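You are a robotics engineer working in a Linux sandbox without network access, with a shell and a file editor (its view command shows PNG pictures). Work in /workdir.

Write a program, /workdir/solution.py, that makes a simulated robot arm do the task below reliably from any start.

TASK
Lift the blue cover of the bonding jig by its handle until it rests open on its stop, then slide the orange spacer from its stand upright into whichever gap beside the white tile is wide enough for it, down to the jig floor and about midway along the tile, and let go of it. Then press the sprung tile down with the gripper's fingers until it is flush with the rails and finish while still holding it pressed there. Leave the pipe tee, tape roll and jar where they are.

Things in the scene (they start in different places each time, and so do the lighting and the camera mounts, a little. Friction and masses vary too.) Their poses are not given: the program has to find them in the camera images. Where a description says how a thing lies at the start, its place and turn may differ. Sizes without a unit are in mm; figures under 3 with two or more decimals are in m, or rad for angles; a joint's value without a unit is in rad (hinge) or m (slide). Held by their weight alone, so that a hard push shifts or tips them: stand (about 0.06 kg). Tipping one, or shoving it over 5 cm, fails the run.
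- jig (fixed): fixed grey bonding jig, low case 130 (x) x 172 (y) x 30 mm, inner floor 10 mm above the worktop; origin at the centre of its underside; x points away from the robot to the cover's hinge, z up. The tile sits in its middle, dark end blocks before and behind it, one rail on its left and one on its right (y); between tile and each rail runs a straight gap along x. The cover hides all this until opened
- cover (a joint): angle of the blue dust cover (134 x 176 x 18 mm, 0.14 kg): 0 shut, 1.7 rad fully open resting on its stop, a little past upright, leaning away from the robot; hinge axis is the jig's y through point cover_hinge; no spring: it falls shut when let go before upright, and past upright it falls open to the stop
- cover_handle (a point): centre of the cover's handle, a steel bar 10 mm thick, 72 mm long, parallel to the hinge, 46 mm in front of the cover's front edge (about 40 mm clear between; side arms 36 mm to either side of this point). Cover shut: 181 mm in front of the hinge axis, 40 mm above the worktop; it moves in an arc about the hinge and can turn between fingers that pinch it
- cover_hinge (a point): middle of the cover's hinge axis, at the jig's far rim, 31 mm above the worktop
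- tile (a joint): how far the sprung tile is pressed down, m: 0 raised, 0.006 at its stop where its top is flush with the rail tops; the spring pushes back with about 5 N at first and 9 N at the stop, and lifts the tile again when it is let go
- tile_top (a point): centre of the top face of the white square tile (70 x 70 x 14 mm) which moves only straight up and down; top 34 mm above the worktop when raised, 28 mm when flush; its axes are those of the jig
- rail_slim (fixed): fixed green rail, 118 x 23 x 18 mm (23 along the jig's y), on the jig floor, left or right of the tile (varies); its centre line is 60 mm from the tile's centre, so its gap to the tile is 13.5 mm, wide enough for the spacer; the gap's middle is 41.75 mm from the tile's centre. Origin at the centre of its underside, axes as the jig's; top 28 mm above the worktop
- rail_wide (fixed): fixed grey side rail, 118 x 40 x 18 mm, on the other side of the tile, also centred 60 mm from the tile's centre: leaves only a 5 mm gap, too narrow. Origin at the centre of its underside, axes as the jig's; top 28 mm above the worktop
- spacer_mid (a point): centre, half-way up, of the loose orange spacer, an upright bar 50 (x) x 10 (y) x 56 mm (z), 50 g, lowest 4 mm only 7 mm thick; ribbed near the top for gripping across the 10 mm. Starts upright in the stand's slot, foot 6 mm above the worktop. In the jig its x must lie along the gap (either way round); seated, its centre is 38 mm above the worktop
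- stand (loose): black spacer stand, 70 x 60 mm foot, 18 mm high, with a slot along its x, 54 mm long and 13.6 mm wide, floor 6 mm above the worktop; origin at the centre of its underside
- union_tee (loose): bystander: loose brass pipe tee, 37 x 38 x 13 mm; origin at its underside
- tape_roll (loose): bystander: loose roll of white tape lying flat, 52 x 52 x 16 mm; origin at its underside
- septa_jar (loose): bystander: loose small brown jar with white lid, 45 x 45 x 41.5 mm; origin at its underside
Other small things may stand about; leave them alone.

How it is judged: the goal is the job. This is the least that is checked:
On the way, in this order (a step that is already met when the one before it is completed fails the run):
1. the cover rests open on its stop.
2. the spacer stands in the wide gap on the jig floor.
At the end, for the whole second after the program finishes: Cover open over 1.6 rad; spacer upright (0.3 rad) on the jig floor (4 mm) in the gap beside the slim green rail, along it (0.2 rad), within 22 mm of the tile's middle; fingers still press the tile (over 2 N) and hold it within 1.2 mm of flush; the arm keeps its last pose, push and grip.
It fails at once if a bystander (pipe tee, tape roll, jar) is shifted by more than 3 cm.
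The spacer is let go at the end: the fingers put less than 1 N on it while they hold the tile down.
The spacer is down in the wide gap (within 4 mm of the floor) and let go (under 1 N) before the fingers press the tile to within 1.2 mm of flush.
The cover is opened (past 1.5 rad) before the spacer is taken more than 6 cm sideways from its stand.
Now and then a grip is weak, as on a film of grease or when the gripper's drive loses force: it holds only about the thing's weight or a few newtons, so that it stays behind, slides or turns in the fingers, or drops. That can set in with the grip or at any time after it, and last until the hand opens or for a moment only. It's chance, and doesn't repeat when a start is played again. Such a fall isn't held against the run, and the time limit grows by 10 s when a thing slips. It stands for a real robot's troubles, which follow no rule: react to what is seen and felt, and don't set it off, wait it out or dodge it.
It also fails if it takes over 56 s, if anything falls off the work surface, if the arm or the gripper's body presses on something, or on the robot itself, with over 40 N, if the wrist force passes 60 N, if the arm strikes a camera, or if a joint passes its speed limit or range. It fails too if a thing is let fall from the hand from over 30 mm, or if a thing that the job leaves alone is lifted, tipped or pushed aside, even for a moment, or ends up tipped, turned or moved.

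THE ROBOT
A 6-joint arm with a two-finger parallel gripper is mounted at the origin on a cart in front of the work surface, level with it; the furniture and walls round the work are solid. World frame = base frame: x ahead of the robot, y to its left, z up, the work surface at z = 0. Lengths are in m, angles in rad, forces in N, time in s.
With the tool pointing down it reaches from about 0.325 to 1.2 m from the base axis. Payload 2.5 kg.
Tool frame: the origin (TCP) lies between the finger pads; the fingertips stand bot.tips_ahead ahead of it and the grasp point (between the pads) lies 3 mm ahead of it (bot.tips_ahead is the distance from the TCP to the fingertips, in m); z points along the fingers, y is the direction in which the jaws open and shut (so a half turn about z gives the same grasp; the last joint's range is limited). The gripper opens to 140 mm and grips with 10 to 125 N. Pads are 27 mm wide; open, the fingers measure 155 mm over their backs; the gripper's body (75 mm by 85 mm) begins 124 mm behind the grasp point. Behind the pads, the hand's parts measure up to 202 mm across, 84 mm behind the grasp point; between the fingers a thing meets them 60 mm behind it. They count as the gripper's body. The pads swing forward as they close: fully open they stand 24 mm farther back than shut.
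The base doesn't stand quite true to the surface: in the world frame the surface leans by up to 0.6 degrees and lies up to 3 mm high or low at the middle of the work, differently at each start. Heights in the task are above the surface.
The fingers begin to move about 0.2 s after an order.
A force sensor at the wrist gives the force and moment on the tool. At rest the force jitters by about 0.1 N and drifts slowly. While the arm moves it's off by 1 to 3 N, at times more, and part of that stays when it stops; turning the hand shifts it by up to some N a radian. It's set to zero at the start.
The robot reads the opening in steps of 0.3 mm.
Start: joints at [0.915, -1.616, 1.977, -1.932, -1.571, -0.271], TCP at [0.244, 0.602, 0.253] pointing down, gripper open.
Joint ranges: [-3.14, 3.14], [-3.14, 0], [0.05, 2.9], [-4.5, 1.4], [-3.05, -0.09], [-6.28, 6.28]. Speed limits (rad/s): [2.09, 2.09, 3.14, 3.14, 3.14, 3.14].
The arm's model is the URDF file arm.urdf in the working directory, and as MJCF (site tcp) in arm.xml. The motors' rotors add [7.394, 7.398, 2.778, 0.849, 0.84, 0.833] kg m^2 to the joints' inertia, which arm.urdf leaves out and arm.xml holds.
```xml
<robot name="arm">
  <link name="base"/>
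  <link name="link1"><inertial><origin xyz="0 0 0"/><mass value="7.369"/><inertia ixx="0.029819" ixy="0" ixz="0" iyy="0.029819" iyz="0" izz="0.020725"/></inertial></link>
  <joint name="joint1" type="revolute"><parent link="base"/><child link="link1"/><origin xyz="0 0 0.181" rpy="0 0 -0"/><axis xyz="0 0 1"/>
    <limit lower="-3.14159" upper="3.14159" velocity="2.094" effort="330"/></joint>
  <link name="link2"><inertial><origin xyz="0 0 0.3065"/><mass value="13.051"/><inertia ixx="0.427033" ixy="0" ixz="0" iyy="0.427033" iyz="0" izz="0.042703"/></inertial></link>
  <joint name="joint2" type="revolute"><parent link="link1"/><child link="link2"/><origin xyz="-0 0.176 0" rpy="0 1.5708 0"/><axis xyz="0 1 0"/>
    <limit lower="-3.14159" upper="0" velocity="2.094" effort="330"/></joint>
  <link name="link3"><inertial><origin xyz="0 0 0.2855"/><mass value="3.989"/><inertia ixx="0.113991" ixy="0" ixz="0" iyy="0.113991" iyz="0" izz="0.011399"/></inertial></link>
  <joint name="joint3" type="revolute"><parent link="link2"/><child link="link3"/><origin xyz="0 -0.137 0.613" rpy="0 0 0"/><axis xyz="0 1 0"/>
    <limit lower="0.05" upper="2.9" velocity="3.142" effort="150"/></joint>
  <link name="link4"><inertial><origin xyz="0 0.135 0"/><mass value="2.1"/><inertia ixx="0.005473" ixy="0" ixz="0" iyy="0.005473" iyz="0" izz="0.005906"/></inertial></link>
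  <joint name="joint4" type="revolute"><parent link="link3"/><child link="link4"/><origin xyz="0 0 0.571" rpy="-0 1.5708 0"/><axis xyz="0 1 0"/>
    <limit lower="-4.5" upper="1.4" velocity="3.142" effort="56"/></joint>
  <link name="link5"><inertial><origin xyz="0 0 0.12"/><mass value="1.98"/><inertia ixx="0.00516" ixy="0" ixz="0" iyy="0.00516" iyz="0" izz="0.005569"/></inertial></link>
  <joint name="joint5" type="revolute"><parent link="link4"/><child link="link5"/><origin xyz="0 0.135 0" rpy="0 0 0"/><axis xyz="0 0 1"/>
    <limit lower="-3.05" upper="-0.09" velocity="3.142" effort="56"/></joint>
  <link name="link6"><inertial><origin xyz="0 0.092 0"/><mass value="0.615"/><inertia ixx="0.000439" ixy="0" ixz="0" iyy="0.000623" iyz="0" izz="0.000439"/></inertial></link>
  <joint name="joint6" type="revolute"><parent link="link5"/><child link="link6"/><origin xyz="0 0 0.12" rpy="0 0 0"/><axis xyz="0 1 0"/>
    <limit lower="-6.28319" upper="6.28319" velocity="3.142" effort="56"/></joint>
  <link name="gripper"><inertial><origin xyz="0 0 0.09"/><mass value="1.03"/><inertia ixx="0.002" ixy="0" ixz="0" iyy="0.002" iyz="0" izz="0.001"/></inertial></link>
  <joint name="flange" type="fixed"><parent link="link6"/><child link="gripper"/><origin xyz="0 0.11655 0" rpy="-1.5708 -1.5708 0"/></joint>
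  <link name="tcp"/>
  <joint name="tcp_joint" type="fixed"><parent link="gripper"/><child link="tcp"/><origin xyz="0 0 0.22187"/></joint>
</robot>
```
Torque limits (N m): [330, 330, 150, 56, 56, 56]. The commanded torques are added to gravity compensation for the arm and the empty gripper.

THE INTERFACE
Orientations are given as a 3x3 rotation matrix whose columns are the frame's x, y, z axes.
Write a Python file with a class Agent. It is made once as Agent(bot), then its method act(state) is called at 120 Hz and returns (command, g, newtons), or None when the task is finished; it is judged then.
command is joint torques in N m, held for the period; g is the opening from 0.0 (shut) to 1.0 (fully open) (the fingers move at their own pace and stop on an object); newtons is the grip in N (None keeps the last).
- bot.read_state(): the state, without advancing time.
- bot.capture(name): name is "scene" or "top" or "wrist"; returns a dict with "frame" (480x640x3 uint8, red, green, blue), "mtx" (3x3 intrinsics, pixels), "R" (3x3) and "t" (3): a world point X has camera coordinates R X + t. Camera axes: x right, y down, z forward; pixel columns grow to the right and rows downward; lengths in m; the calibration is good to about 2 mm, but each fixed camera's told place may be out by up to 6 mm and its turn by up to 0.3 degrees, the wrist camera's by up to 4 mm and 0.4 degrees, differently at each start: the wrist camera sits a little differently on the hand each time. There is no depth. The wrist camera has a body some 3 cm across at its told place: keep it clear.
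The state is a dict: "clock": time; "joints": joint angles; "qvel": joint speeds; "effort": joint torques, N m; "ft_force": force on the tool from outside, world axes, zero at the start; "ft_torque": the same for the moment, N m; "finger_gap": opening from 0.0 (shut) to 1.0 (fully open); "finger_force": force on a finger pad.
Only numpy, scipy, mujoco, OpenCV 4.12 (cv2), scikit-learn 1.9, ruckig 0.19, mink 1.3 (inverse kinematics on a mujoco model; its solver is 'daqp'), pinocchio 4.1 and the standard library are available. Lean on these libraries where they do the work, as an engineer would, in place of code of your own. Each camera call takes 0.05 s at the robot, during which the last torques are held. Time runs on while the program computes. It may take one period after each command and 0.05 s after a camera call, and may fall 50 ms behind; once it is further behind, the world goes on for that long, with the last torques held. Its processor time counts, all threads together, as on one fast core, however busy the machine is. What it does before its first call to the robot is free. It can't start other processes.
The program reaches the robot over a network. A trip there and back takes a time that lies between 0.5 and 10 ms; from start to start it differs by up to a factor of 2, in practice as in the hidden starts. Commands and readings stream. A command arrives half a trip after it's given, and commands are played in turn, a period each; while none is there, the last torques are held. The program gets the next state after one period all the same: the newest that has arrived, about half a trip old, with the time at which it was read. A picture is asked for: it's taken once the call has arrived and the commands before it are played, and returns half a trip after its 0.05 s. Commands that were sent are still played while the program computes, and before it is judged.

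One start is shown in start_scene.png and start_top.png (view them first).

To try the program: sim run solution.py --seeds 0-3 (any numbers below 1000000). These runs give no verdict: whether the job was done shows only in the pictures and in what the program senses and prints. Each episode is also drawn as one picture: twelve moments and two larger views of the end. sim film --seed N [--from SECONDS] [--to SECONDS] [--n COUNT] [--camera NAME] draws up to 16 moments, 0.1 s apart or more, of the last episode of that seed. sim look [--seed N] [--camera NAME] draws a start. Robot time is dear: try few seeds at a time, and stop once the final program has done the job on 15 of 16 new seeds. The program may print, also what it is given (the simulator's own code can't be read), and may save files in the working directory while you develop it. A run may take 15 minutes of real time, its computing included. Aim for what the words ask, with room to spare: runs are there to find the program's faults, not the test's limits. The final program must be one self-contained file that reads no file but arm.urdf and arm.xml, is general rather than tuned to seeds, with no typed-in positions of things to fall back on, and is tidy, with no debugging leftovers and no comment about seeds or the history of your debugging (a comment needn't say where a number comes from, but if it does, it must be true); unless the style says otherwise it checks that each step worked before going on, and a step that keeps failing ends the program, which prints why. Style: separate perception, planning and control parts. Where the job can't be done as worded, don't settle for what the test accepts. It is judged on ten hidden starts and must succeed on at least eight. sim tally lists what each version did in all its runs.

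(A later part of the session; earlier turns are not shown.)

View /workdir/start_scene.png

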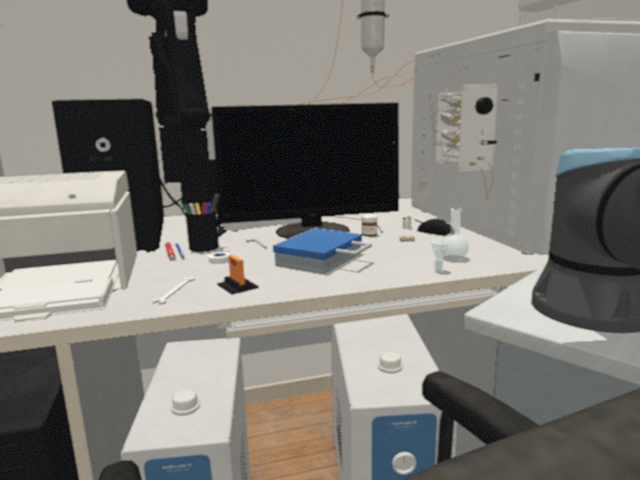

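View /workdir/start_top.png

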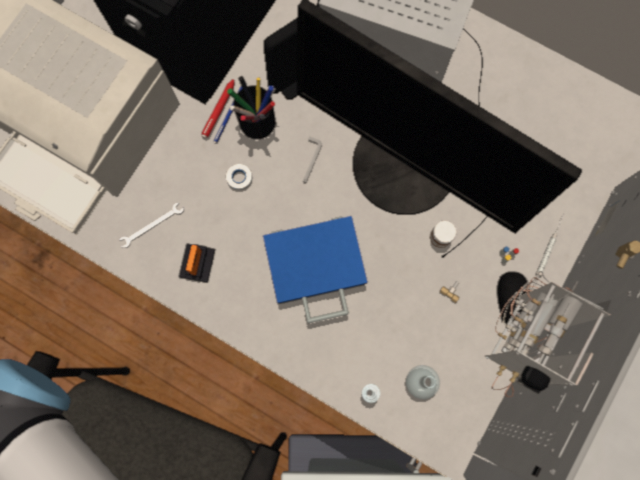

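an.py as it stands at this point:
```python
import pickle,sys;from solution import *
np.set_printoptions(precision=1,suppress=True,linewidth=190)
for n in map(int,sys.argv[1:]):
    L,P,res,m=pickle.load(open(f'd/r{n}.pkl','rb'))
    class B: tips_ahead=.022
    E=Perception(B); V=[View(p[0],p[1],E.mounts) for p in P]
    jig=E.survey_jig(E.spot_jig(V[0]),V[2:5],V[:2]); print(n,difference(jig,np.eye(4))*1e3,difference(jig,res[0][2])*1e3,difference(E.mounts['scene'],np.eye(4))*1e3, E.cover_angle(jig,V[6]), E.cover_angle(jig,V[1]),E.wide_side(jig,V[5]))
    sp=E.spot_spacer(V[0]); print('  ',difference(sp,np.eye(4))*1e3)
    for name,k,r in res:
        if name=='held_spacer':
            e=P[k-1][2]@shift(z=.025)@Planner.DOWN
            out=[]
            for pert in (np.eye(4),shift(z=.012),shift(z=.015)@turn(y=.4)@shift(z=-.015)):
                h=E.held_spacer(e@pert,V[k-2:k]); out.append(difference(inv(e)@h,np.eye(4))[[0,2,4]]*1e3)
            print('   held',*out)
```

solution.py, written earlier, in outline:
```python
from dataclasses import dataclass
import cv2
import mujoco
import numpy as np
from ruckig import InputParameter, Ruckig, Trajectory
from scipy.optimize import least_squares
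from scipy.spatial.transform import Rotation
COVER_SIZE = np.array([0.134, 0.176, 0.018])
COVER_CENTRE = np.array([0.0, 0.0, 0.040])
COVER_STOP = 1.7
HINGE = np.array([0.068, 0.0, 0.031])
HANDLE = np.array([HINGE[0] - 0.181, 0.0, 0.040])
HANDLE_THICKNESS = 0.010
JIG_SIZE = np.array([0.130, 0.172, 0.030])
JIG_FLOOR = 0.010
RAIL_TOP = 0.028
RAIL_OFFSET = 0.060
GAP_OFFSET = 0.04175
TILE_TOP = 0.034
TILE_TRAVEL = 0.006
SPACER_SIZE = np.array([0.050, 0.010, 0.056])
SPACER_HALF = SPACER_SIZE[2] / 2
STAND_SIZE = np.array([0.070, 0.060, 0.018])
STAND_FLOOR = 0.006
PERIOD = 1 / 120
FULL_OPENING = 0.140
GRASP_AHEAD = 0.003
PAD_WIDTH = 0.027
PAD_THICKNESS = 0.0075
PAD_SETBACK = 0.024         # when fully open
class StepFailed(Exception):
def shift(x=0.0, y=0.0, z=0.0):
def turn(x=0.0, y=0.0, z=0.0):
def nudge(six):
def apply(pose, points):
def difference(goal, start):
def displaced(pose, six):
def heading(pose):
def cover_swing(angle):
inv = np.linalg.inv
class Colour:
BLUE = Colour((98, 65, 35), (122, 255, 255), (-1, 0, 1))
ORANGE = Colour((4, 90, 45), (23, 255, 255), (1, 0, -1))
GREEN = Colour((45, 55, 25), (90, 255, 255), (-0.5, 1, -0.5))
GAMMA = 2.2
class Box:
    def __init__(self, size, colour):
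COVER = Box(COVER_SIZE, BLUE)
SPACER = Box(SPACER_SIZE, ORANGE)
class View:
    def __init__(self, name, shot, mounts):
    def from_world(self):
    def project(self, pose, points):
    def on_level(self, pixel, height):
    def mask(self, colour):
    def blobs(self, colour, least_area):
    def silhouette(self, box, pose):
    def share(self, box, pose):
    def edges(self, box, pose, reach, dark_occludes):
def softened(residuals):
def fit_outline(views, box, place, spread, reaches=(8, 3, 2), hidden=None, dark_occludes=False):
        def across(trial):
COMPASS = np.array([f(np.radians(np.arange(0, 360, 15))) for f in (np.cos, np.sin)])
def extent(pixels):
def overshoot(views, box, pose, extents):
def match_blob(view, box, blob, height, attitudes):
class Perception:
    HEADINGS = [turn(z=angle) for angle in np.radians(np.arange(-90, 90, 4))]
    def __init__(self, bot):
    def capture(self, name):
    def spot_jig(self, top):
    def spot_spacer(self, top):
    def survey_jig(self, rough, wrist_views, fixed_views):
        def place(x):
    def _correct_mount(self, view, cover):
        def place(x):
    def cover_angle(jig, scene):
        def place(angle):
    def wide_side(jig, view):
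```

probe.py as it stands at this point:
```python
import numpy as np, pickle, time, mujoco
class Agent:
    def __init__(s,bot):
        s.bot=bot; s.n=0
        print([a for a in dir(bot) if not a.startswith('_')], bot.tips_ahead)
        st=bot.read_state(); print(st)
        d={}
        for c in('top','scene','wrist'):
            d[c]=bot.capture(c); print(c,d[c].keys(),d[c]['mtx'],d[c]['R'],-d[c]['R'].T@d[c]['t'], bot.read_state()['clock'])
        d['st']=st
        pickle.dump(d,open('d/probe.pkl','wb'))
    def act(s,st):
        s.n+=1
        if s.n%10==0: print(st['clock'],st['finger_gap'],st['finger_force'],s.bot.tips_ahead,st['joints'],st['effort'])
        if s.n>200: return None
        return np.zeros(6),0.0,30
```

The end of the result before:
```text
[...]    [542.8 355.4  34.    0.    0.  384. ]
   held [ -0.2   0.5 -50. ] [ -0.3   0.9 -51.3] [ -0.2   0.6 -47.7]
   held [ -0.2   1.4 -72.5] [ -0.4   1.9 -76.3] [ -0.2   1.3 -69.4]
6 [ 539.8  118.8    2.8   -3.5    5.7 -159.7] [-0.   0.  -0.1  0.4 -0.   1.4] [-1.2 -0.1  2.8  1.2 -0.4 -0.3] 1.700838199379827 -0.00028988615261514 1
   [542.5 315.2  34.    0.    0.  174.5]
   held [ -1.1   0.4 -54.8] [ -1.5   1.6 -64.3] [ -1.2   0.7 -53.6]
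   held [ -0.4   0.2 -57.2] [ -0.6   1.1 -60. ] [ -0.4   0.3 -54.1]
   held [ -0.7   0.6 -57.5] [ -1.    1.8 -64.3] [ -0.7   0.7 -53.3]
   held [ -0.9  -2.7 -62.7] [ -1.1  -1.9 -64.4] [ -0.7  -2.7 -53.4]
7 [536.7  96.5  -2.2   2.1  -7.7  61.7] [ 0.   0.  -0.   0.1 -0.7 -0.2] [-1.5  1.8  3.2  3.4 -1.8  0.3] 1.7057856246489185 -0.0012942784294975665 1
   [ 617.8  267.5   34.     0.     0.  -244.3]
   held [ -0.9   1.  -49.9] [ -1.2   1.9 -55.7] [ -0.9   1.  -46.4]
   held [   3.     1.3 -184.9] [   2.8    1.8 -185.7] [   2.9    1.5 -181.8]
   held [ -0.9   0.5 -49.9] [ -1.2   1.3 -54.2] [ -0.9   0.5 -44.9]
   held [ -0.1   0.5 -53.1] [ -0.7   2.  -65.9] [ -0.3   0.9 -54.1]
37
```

```bash
cd /workdir; cat > an2.py <<'E'
import pickle,sys,glob;from solution import *
np.set_printoptions(precision=0,suppress=True,linewidth=190)
shot=dict(pickle.load(open('d/r5.pkl','rb'))[1][0][1]); E=Perception(None); T=[]
for i in range(8,38):
    im=cv2.imread(f'pics/look_{i}.png'); shot['frame']=im[...,::-1].copy(); v=View('top',shot,E.mounts)
    j=E.spot_jig(v); s=E.spot_spacer(v); l=inv(j)@s
    print(i+2,j[:2,3]*1e3,round(np.degrees(heading(j))),'| spacer in jig',l[:2,3]*1e3,round(np.degrees(heading(l))))
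    for b,p in((COVER,j@shift(*COVER_CENTRE)),(SPACER,s)): cv2.polylines(im,[v.silhouette(b,p).astype('i4')],True,(0,255,0))
    cv2.polylines(im,[v.silhouette(Box(np.array([.05,.056,0]),ORANGE),j@shift(-.123)).astype('i4')],True,(0,0,255))
    T.append(im[130:400,150:500])
cv2.imwrite('m.png',np.vstack([np.hstack(T[i:i+6]) for i in range(0,30,6)]))
E
python an2.py
```

View /workdir/m.png

```text
10 [553.  66.] -6 | spacer in jig [-62. 206.] -20
11 [534. 170.] -14 | spacer in jig [-37. 165.] 36
12 [535.  23.] -10 | spacer in jig [-24. 296.] 0
13 [550. 159.] -6 | spacer in jig [-32. 184.] 4
14 [531. -62.] 10 | spacer in jig [-19. 309.] -44
15 [588. 101.] -10 | spacer in jig [ 44. 157.] 4
16 [548.  74.] -2 | spacer in jig [-31. 162.] 8
17 [586.  68.] -2 | spacer in jig [-69. 306.] 8
18 [544.  47.] -14 | spacer in jig [-57. 244.] 40
19 [519.  38.] -10 | spacer in jig [  1. 254.] -8
20 [533.  -8.] 2 | spacer in jig [-21. 243.] 20
21 [508. 148.] -14 | spacer in jig [-30. 177.] 4
22 [504. -48.] 2 | spacer in jig [ 41. 227.] 0
23 [530. 219.] -10 | spacer in jig [-37. 151.] 4
24 [594.  88.] -2 | spacer in jig [-94. 171.] -12
25 [539.  39.] -6 | spacer in jig [ 18. 214.] -8
26 [531. -74.] 6 | spacer in jig [ 74. 303.] 0
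27 [542. 100.] -6 | spacer in jig [ 12. 171.] 16
28 [575. 105.] -6 | spacer in jig [-34. 161.] -16
29 [514. -26.] -6 | spacer in jig [-20. 240.] 24
30 [545. -31.] 2 | spacer in jig [-55. 281.] 8
31 [550.  59.] -2 | spacer in jig [-78. 196.] -16
32 [527.  60.] -6 | spacer in jig [ -6. 216.] 8
33 [501.  56.] -6 | spacer in jig [-41. 231.] 44
34 [561.  51.] 6 | spacer in jig [-45. 263.] 16
35 [521.  16.] 10 | spacer in jig [ 22. 181.] -64
36 [516.  -4.] -6 | spacer in jig [121. 255.] -28
37 [558. 165.] 2 | spacer in jig [ 10. 174.] -40
38 [506.  20.] -2 | spacer in jig [100. 228.] -12
39 [548. -53.] -6 | spacer in jig [ -6. 292.] 8
```

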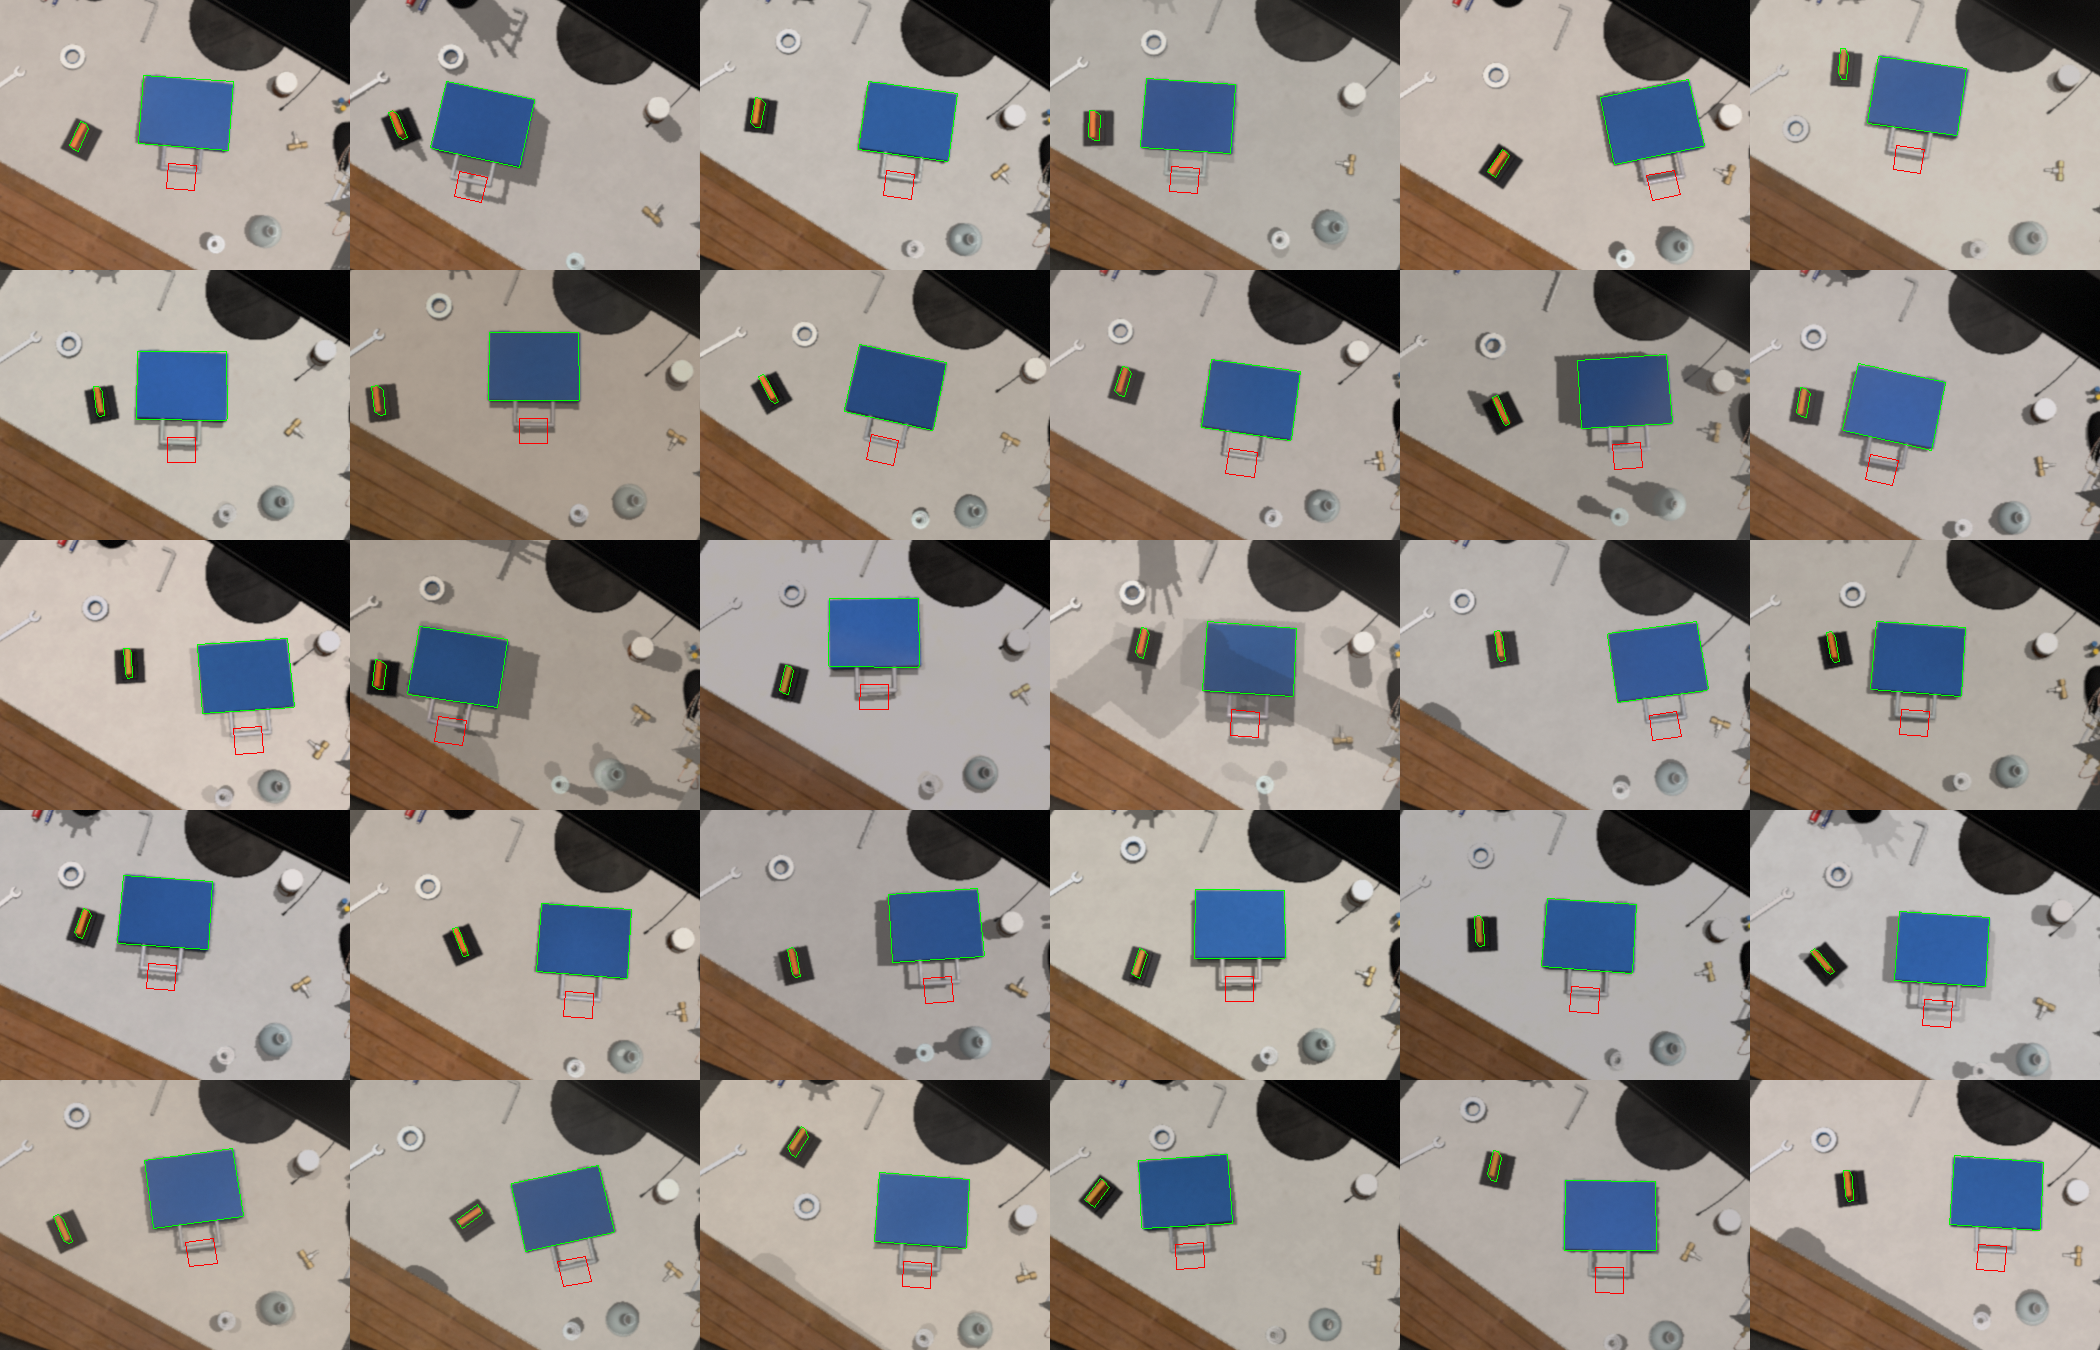

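```bash
cd /workdir; cat > an.py <<'E'
import pickle;from solution import *
np.set_printoptions(precision=3,suppress=True)
d=pickle.load(open('d/probe.pkl','rb'))
a=cv2.resize(d['top']['frame'][200:480,400:640,::-1],None,fx=3.5,fy=3.5,interpolation=2); b=cv2.resize(d['scene']['frame'][0:280,360:640,::-1],None,fx=3.5,fy=3.5,interpolation=2)
m={'top':np.eye(4),'scene':np.eye(4)}
for im,k,o in((a,'top',(400,200)),(b,'scene',(360,0))):
    v=View(k,d[k],m)
    for y,col in((-.2,(0,0,255)),(-.3,(0,200,0))):
      for x in(.3,.4,.5):
        for z in(0,.1,.2,.3,.4):
            p=((v.project(np.eye(4),np.array([[x,y,z]]))[0]-o)*3.5).astype(int); cv2.circle(im,tuple(map(int,p)),3,col,-1); cv2.putText(im,f'{x*10:.0f},{z*10:.0f}',tuple(map(int,p)),0,.5,col,1)
cv2.imwrite('m.png',np.hstack([a,b]))
E
python an.py
```

View /workdir/m.png

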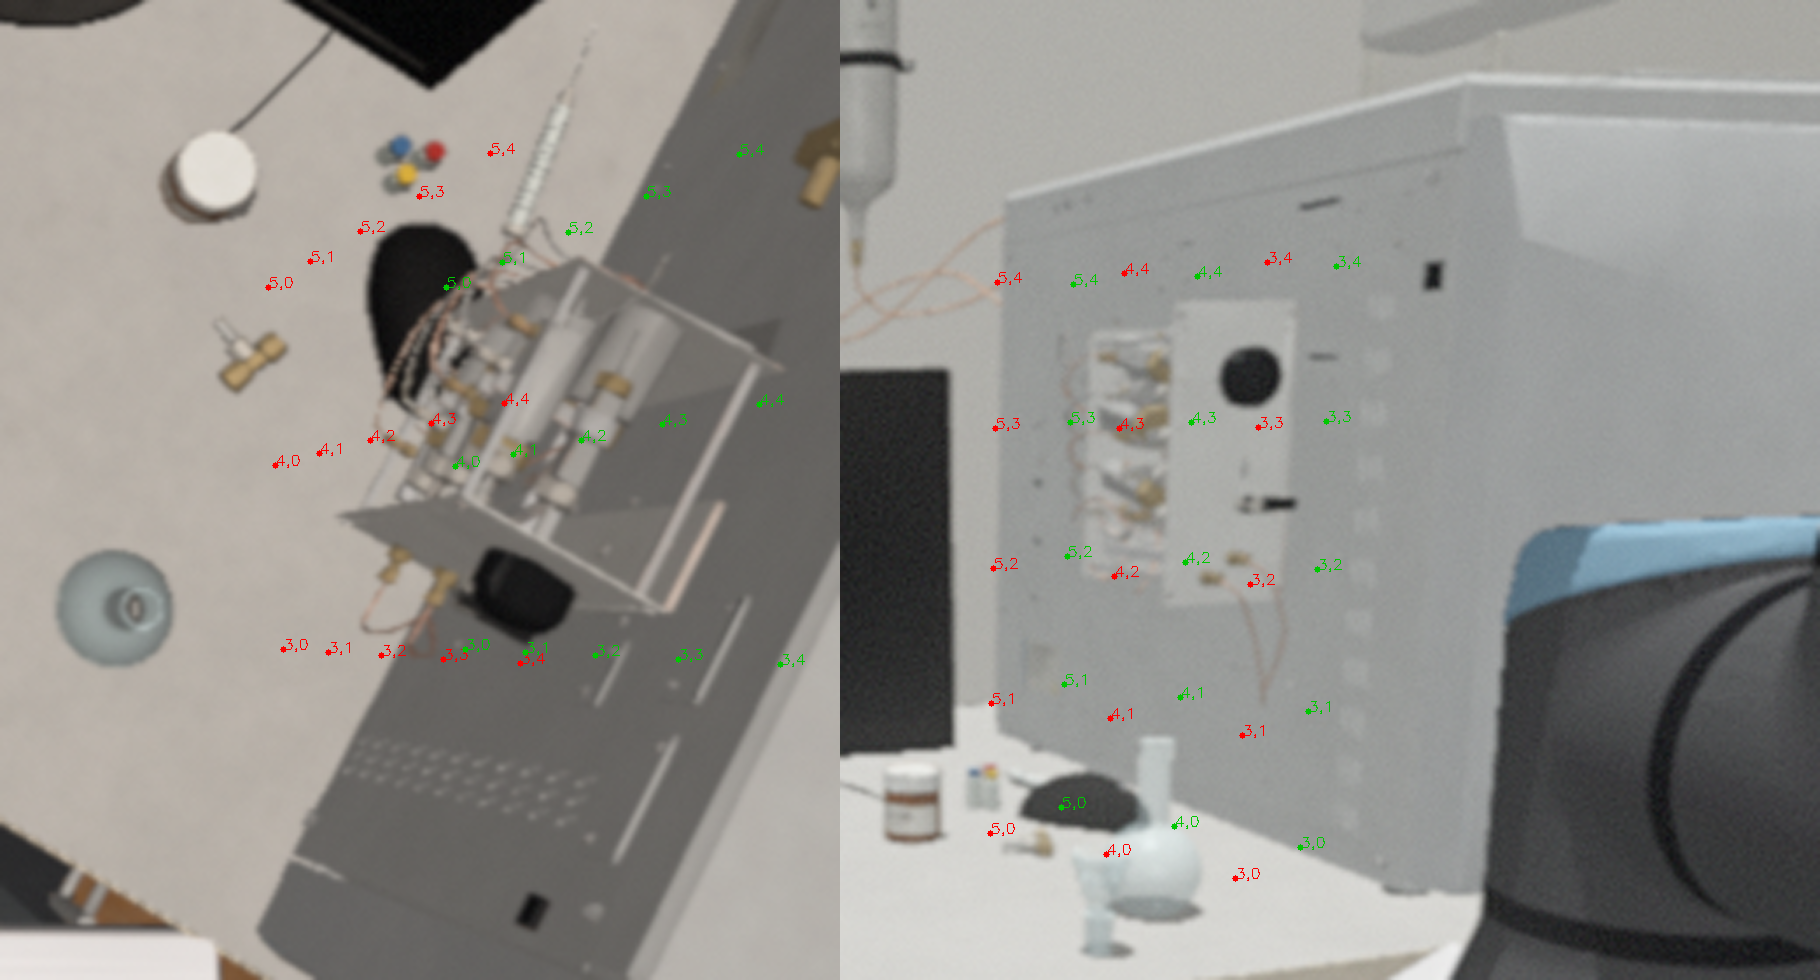

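```bash
cd /workdir; cat > an.py <<'E'
import pickle;from solution import *
np.set_printoptions(precision=3,suppress=True)
d=pickle.load(open('d/probe.pkl','rb'))
def tri(a,b):
    A=[];B=[]
    for c,uv in((d['top'],np.array(a)/3.5+[400,200]),(d['scene'],(np.array(b)-[840,0])/3.5+[360,0])):
        o=-c['R'].T@c['t'];v=c['R'].T@np.linalg.solve(c['mtx'],[*uv,1]);v/=np.linalg.norm(v);P=np.eye(3)-np.outer(v,v);A.append(P);B.append(P@o)
    r=np.linalg.lstsq(np.vstack(A),np.hstack(B)); print(r[0],np.sqrt(r[1])); return r[0]
a=tri((466,497),(1175,303)); tri((337,517),(1167,605)); b=tri((670,612),(1297,300)); c=tri((582,258),(1092,333)); tri((520,600),(1250,376))
ex=(c-a)*[1,1,0]; ex/=np.linalg.norm(ex); F=np.eye(4); F[:3,0]=ex; F[:3,1]=np.cross([0,0,1],ex); F[:3,3]=a*[1,1,0]
def sd(p,lo,hi):
    q=apply(inv(F),p); e=np.maximum(np.maximum(lo-q,q-hi),0); return np.linalg.norm(e,axis=1)
arm=Arm(); D=arm.preview
def clear(T):
    D.qpos[:]=[-.3,-1.6,2.2,-2.1,-1.57,-3.1]
    for _ in range(30):
        p,J=arm._kinematics(D); D.qpos+=.5*np.linalg.solve(J,difference(T,p))
    X=D.xpos; ax=D.xmat[4].reshape(3,3)[:,1]
    pts=np.vstack([np.linspace(X[3],X[4],12),np.linspace(X[4]-.015*ax,X[5],8),np.linspace(X[5],X[6],5),np.linspace(X[6],p[:3,3],9)])
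    return (sd(pts,np.array([-.03,-.1,.17]),np.array([.11,.015,a[2]])).min()-.055)*1e3,(sd(pts,np.array([-.2,-.5,0]),np.array([.35,-.085,.53])).min()-.055)*1e3,D.qpos[2]
for x,y,yaw in((.531,-.074,6),(.504,-.048,2),(.548,-.053,-6),(.531,-.062,10),(.55,-.032,-9),(.5,-.09,14),(.55,-.08,-14),(.59,.05,0)):
    j=shift(x,y)@turn(z=np.radians(yaw)); print(x,y,yaw)
    for l in(0,.2,.3,.4,.5): print('   ',l,np.round(clear(j@shift(0,-.042,.041)@turn(y=-l)@Planner.DOWN@shift(z=-.022)),1),np.round(clear(j@shift(0,0,.028)@turn(y=-l)@Planner.DOWN@shift(z=-.022)),1))
    P=Planner(.022); P.jig=j; print('   arc',np.min([clear(P.on_handle(t)) for t in np.linspace(0,1.7,12)],0).round(),'survey',np.min([clear(t) for t in P.survey_poses()],0).round(),'over',np.round(clear(P.overlook(j[:3,3]))))
E
python an.py
```

```text
[ 0.362 -0.191  0.379] [0.005]
[ 0.36  -0.189  0.184] [0.008]
[ 0.316 -0.269  0.379] [0.006]
[ 0.459 -0.25   0.364] [0.007]
[ 0.323 -0.225  0.332] [0.003]
0.531 -0.074 6
    0 [-32.2  33.5   2.4] [-37.6  59.4   2.4]
    0.2 [-10.3   2.1   2.5] [ 7.9 26.4  2.5]
    0.3 [ 18.7 -11.6   2.6] [39.7 11.9  2.6]
    0.4 [ -0.4 -23.4   2.6] [33.1 -0.8  2.7]
    0.5 [-19.9 -33.1   2.7] [ 17.4 -11.4   2.7]
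   arc [43.  3.  2.] survey [ 30. -12.   2.] over [57. 55.  2.]
0.504 -0.048 2
    0 [-27.2  38.5   2.4] [-20.   65.2   2.4]
    0.2 [30.1 10.6  2.5] [42.9 35.3  2.6]
    0.3 [33.  -1.2  2.6] [68.5 22.3  2.6]
    0.4 [ 16.2 -11.1   2.7] [56.7 11.   2.7]
    0.5 [ 12.6 -12.5   2.8] [54.4  9.9  2.8]
   arc [58. 14.  2.] survey [50. 22.  2.] over [64. 61.  2.]
0.548 -0.053 -6
    0 [-31.4  50.8   2.3] [-17.9  77.7   2.4]
    0.2 [-6.8 27.4  2.5] [-1.2 55.7  2.5]
    0.3 [27.  17.   2.6] [31.5 44.3  2.6]
    0.4 [47.   7.7  2.6] [64.1 33.9  2.6]
    0.5 [35.6 -0.4  2.7] [76.9 24.5  2.7]
   arc [38. 36.  2.] survey [51. 20.  2.] over [61. 77.  2.]
0.531 -0.062 10
    0 [-32.2  42.9   2.4] [-30.6  67.4   2.4]
    0.2 [-10.8   8.    2.5] [ 9.1 31.   2.5]
    0.3 [17.7 -7.3  2.5] [40.8 15.   2.6]
    0.4 [  4.1 -20.6   2.6] [35.8  1.   2.7]
    0.5 [-17.2 -31.7   2.7] [ 17.8 -10.8   2.7]
   arc [46.  5.  2.] survey [ 32. -13.   2.] over [58. 62.  2.]
0.55 -0.032 -9
    0 [-24.7  65.    2.4] [-3.  87.3  2.4]
    0.2 [-1.6 43.4  2.5] [ 6.4 72.2  2.5]
    0.3 [32.7 33.6  2.6] [34.6 62.2  2.6]
    0.4 [65.  24.7  2.6] [64.7 52.3  2.6]
    0.5 [64.9 16.8  2.7] [94.4 43.2  2.7]
   arc [42. 54.  2.] survey [57. 38.  2.] over [67. 92.  2.]
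0.5 -0.09 14
    0 [-32.2  14.    2.4] [-31.4  36.3   2.4]
    0.2 [  0.9 -20.6   2.5] [28.8  0.7  2.6]
    0.3 [-16.4 -35.2   2.6] [ 12.6 -14.3   2.6]
    0.4 [-41.  -47.5   2.6] [-11.2 -26.7   2.7]
    0.5 [-55.  -55.    2.7] [-22.  -30.1   2.7]
   arc [  1. -23.   2.] survey [-12. -17.   2.] over [61. 31.  2.]
0.55 -0.08 -14
    0 [-32.2  32.    2.3] [-34.2  63.4   2.4]
    0.2 [-9.5 16.6  2.5] [-9.8 46.2  2.5]
    0.3 [23.5  9.7  2.6] [24.1 38.4  2.6]
    0.4 [41.1  3.6  2.6] [56.3 31.2  2.6]
    0.5 [33.6 -1.7  2.7] [75.5 24.7  2.7]
   arc [33. 33.  2.] survey [47. 22.  2.] over [58. 61.  2.]
0.59 0.05 0
    0 [ 45.5 116.8   2.3] [ 74.1 133.5   2.3]
    0.2 [13.2 93.2  2.4] [ 43.8 108.5   2.4]
    0.3 [17.4 85.   2.5] [ 43.4 101.9   2.5]
    0.4 [35.2 79.7  2.6] [53.7 97.5  2.6]
    0.5 [58.9 66.5  2.6] [70.6 93.1  2.6]
   arc [47. 98.  2.] survey [103.  86.   2.] over [112. 140.   2.]
```

```bash
cd /workdir; cat > an3.py <<'E'
import pickle;from solution import *
np.set_printoptions(precision=3,suppress=True,linewidth=200)
L,P,res,m=pickle.load(open('d/r7.pkl','rb'))
top,sc=View('top',P[0][1],m),View('scene',P[1][1],m)
L,P,res,m=pickle.load(open('d/r5.pkl','rb'))
a=cv2.resize(top.rgb[200:480,400:640,::-1],None,fx=3.5,fy=3.5,interpolation=2); b=cv2.resize(sc.rgb[0:280,360:640,::-1],None,fx=3.5,fy=3.5,interpolation=2)
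cv2.imwrite('m.png',np.hstack([a,b]))
import builtins; 
pickle.dump((top,sc),open('ts.pkl','wb'))
E
python an3.py
```

View /workdir/m.png

View /workdir/pics/film_8_2.png

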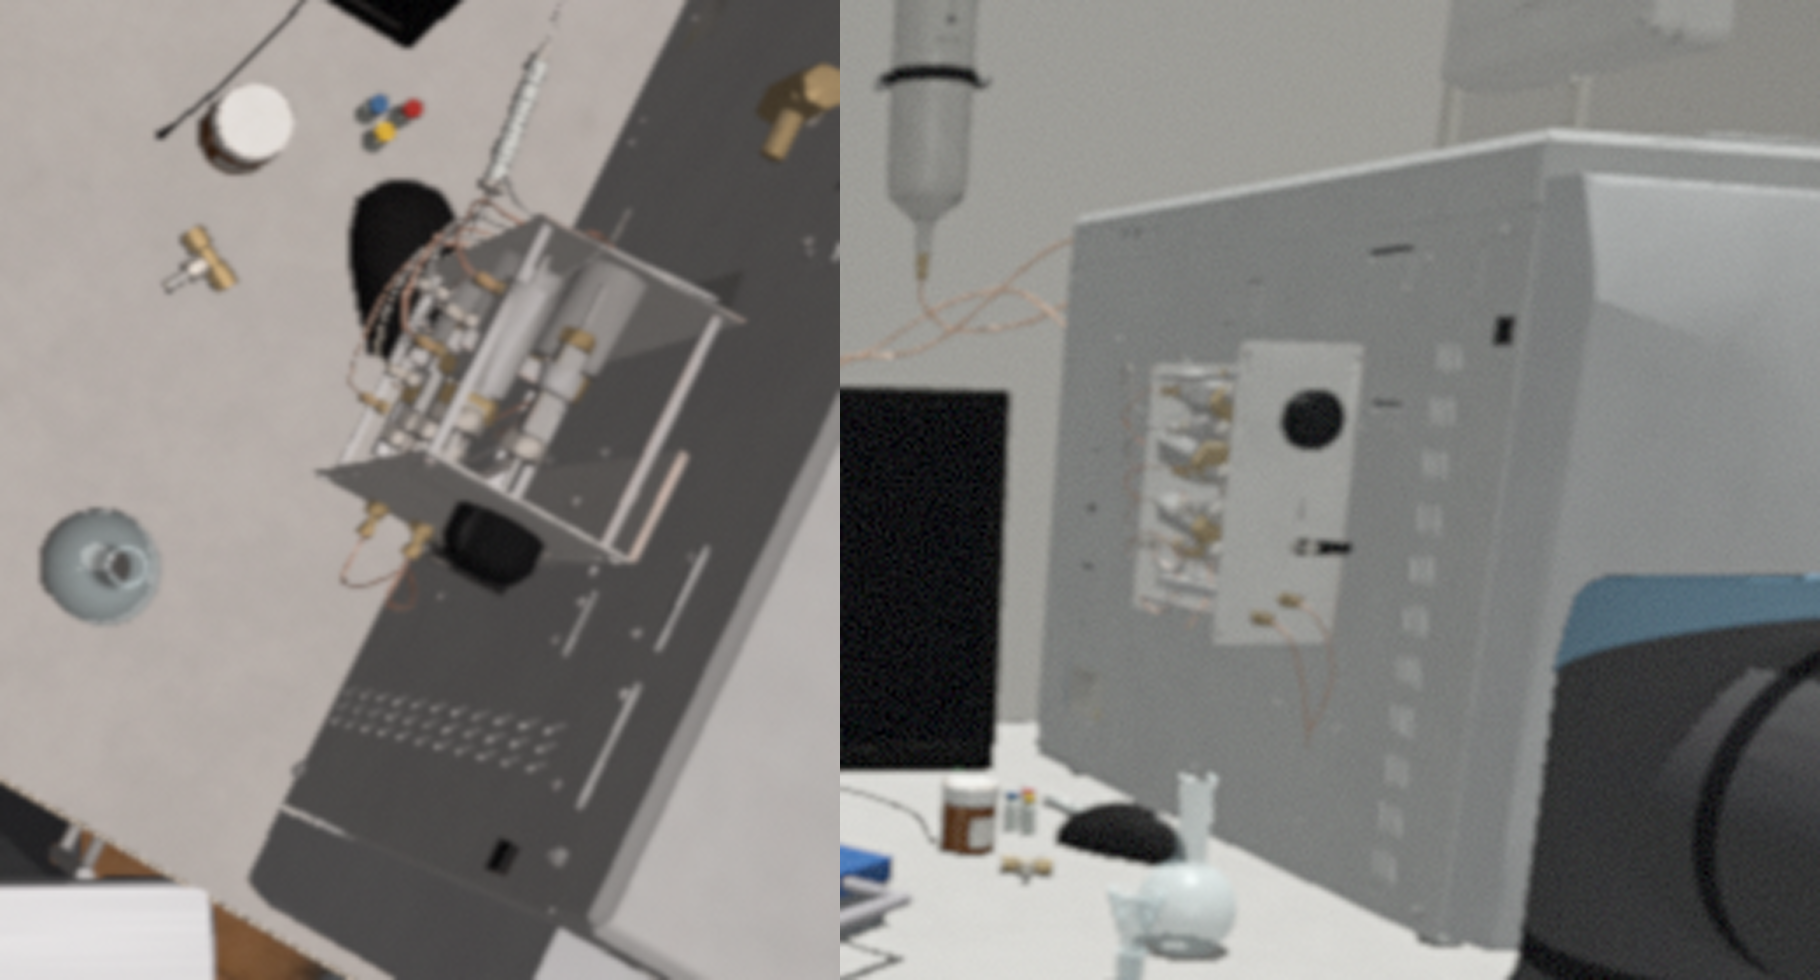

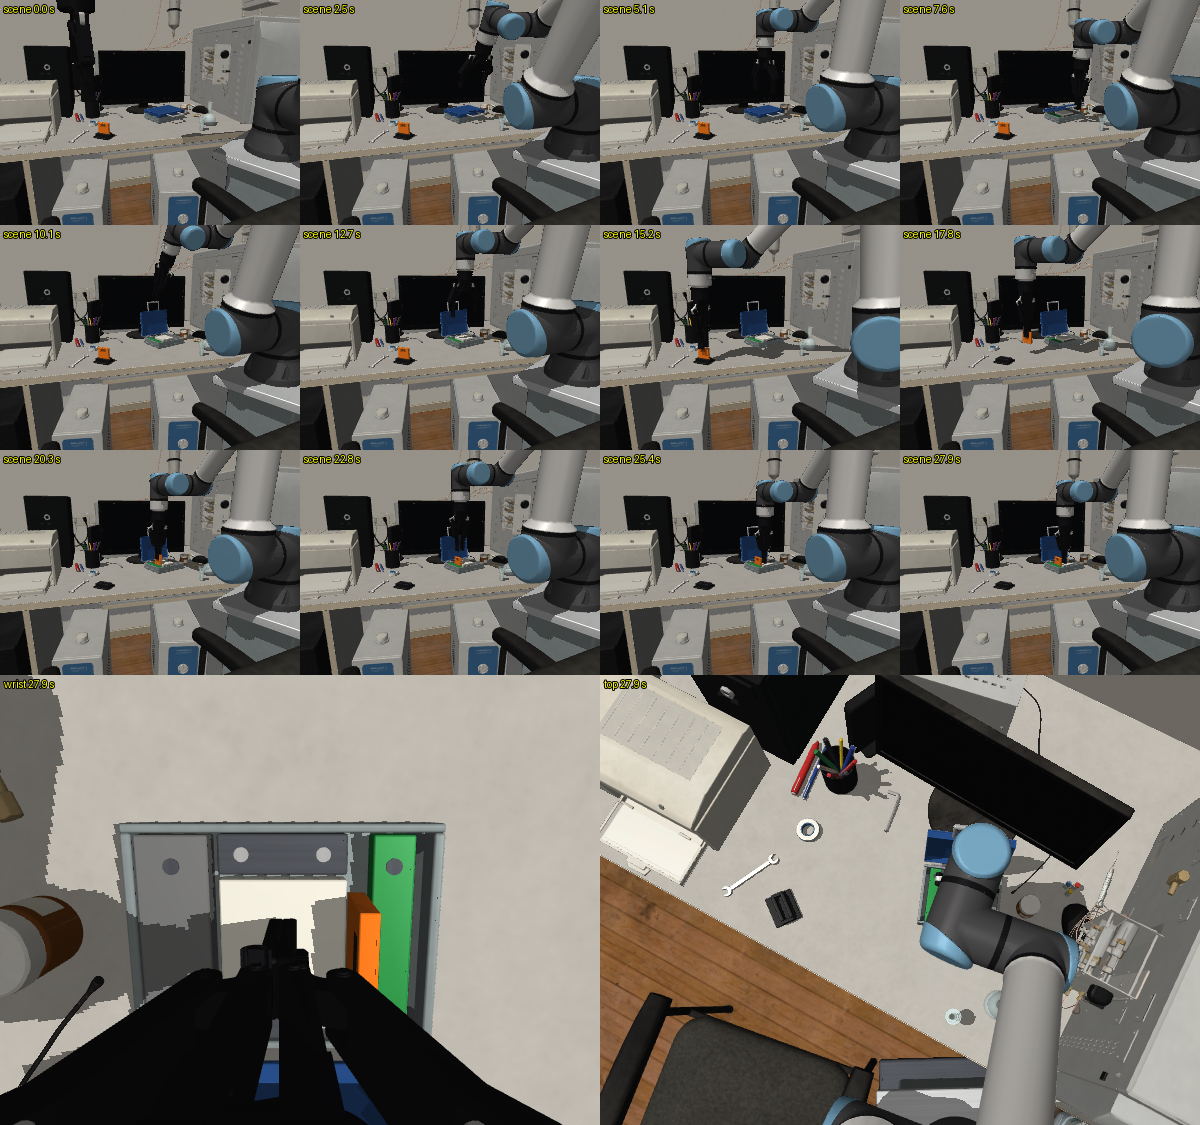

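```bash
cd /workdir; cat > clr.py <<'E'
import pickle;from solution import *
np.set_printoptions(precision=3,suppress=True,linewidth=200)
top,sc=pickle.load(open('ts.pkl','rb'))
def tri(a,b):
    A=[];B=[]
    for c,uv in((top,np.array(a)/3.5+[400,200]),(sc,(np.array(b)-[840,0])/3.5+[360,0])):
        T=inv(c.from_world);o=T[:3,3];v=T[:3,:3]@np.linalg.solve(c.matrix,[*uv,1]);v/=np.linalg.norm(v);P=np.eye(3)-np.outer(v,v);A.append(P);B.append(P@o)
    r=np.linalg.lstsq(np.vstack(A),np.hstack(B)); return r[0]
a=tri((432,458),(1240,343)); b=tri((634,562),(1363,345)); c=tri((543,215),(1153,366)); k=tri((490,560),(1312,420)); w=tri((592,920),(1548,132))
w2=top.on_level(np.array((838,420))/3.5+[400,200],w[2])
ex=(w2-w); ex/=np.linalg.norm(ex); F=np.eye(4); F[:3,0]=ex; F[:3,1]=np.cross([0,0,1],ex); F[:3,3]=a*[1,1,0]
A,B_,C,K,W=apply(inv(F),np.array([a,b,c,k,w]))
def sd(p,lo,hi):
    q=apply(inv(F),p); e=np.maximum(np.maximum(lo-q,q-hi),0); return np.linalg.norm(e,axis=1)
arm=Arm(); D=arm.preview
def clearq(q):
    D.qpos[:]=q; p,J=arm._kinematics(D)
    X=D.xpos; ax=D.xmat[4].reshape(3,3)[:,1]
    pts=np.vstack([np.linspace(X[3],X[4],25),np.linspace(X[4]-.02*ax,X[5],8),np.linspace(X[5],X[6],5),np.linspace(X[6],p[:3,3],9)]); r=np.r_[[.045]*25,[.05]*22]
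    return min((sd(pts,np.array([0,-.1,.17]),np.array([.115,.008,a[2]]))-r).min(),(sd(pts,np.array([-.025,-.075,.22]),np.array([0,-.025,.35]))-r).min())*1e3,(sd(pts,np.array([W[0]-.03,-.5,0]),np.array([.35,W[1],W[2]]))-r).min()*1e3
def clear(T):
    D.qpos[:]=[-.3,-1.6,2.2,-2.1,-1.57,-3.1]
    for _ in range(25):
        p,J=arm._kinematics(D); D.qpos+=.5*np.linalg.solve(J,difference(T,p))
    return clearq(D.qpos.copy())
J=((.531,-.074,6),(.504,-.048,2),(.548,-.053,-6),(.531,-.062,10),(.55,-.032,-9),(.514,-.026,-6),(.516,-.004,-6),(.521,.016,10),(.5,-.09,14),(.55,-.08,-14),(.59,.05,0),(.57,.01,0))
J=[shift(x,y)@turn(z=np.radians(t)) for x,y,t in J]
if __name__=='__main__':
  print(A,B_,C,K,W,w)
  for name,y in(('gap right',-.042),('tile',0)):
    for lx in(0,.06,.12,.25):
      for l in(0,.2,.25,.3,.35,.4): print(name,lx,l,np.array([min(clear(j@shift(0,y,.041 if y else .028)@turn(x=-lx)@turn(y=-l)@Planner.DOWN@shift(z=-.022))) for j in J]).round())
E
python clr.py
```

```text
[-0.     0.     0.377] [ 0.001 -0.09   0.378] [ 0.114 -0.     0.364] [-0.017 -0.049  0.33 ] [-0.138 -0.096  0.491] [ 0.189 -0.198  0.491]
gap right 0 0 [-26.  -5. -25. -26. -19.  -3.   4.   9. -17. -26.  49.  13.]
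gap right 0 0.2 [  3.  20.   4.   3.  14.  41.  48.  36. -12.  -0.  27.  12.]
gap right 0 0.25 [  4.  14.  16.   9.  24.  36.  50.  45. -19.  14.  31.  23.]
gap right 0 0.3 [ -2.   9.  26.   2.  38.  31.  45.  46. -26.  19.  39.  29.]
gap right 0 0.35 [ -8.   4.  22.  -5.  39.  27.  40.  38. -32.  16.  49.  39.]
gap right 0 0.4 [-14.   1.  17. -11.  34.  24.  37.  31. -37.  13.  55.  52.]
gap right 0.06 0 [-29.  -1. -21. -26.  -9.   2.  12.  21. -12. -28.  64.  27.]
gap right 0.06 0.2 [ 8. 32.  9.  8. 21. 46. 53. 46. -1.  1. 41. 22.]
gap right 0.06 0.25 [16. 26. 20. 20. 30. 49. 63. 54. -8. 13. 44. 32.]
gap right 0.06 0.3 [  9.  20.  34.  13.  42.  44.  58.  57. -15.  29.  49.  40.]
gap right 0.06 0.35 [  3.  15.  34.   6.  52.  39.  53.  49. -22.  29.  57.  48.]
gap right 0.06 0.4 [ -3.  12.  30.  -1.  47.  36.  49.  41. -28.  26.  65.  58.]
gap right 0.12 0 [-25.   5. -10. -18.   4.  11.  23.  35.  -4. -24.  80.  41.]
gap right 0.12 0.2 [13. 45. 17. 15. 31. 51. 60. 57. 10.  6. 56. 34.]
gap right 0.12 0.25 [27. 38. 26. 28. 37. 63. 70. 64.  2. 16. 57. 41.]
gap right 0.12 0.3 [21. 32. 38. 24. 48. 57. 71. 68. -5. 30. 61. 51.]
gap right 0.12 0.35 [ 14.  26.  47.  16.  59.  52.  66.  59. -12.  43.  66.  57.]
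gap right 0.12 0.4 [  7.  23.  42.   9.  61.  47.  61.  51. -17.  39.  74.  65.]
gap right 0.25 0 [  2.  27.  20.  11.  37.  36.  52.  65.  15.   4. 114.  74.]
gap right 0.25 0.2 [32. 63. 37. 36. 47. 68. 79. 81. 32. 22. 89. 61.]
gap right 0.25 0.25 [42. 65. 46. 46. 56. 77. 87. 86. 24. 33. 88. 65.]
gap right 0.25 0.3 [46. 57. 53. 47. 65. 87. 95. 93. 16. 41. 88. 71.]
gap right 0.25 0.35 [38. 50. 63. 39. 72. 80. 95. 83.  9. 51. 90. 78.]
gap right 0.25 0.4 [30. 46. 70. 31. 81. 74. 89. 75.  6. 62. 94. 84.]
tile 0 0 [-26.   4. -13. -20.   1.   9.  21.  33.  -5. -30.  78.  39.]
tile 0 0.2 [14. 45. 17. 16. 30. 51. 60. 57. 10.  5. 56. 34.]
tile 0 0.25 [28. 38. 27. 30. 38. 63. 71. 66.  2. 17. 57. 42.]
tile 0 0.3 [21. 32. 40. 24. 49. 58. 72. 68. -4. 31. 62. 52.]
tile 0 0.35 [ 15.  27.  48.  17.  61.  53.  67.  60. -11.  44.  68.  59.]
tile 0 0.4 [  9.  25.  44.  11.  62.  49.  62.  53. -14.  41.  76.  67.]
tile 0.06 0 [-14.  14.   1.  -6.  17.  20.  34.  48.   4. -15.  94.  55.]
tile 0.06 0.2 [22. 56. 27. 26. 37. 59. 69. 69. 21. 14. 71. 46.]
tile 0.06 0.25 [36. 50. 35. 38. 48. 70. 78. 76. 13. 23. 71. 53.]
tile 0.06 0.3 [33. 44. 46. 35. 56. 71. 86. 80.  6. 35. 74. 61.]
tile 0.06 0.35 [26. 38. 58. 28. 66. 66. 80. 71. -1. 48. 79. 69.]
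tile 0.06 0.4 [20. 36. 56. 21. 76. 61. 75. 63. -3. 54. 85. 76.]
tile 0.12 0 [ -0.  25.  17.   8.  34.  34.  49.  63.  14.   1. 110.  70.]
tile 0.12 0.2 [32. 63. 36. 37. 46. 68. 79. 81. 31. 22. 87. 60.]
tile 0.12 0.25 [44. 63. 45. 48. 56. 77. 86. 86. 23. 32. 86. 64.]
tile 0.12 0.3 [44. 56. 54. 46. 65. 85. 95. 91. 15. 41. 87. 71.]
tile 0.12 0.35 [37. 50. 64. 38. 73. 79. 94. 82.  9. 52. 90. 79.]
tile 0.12 0.4 [30. 46. 70. 31. 82. 73. 88. 74.  9. 63. 95. 85.]
tile 0.25 0 [ 31.  53.  52.  40.  70.  65.  82.  95.  40.  37. 147. 105.]
tile 0.25 0.2 [ 55.  82.  56.  61.  69.  87.  97. 105.  53.  40. 121.  90.]
tile 0.25 0.25 [ 63.  91.  64.  68.  75.  96. 105. 110.  44.  48. 119.  91.]
tile 0.25 0.3 [ 70.  83.  73.  70.  82. 103. 113. 115.  36.  57. 118.  94.]
tile 0.25 0.35 [ 62.  75.  80.  61.  90. 109. 119. 108.  32.  67. 118.  99.]
tile 0.25 0.4 [ 53.  70.  87.  53.  98. 103. 119.  99.  32.  74. 119. 104.]
```

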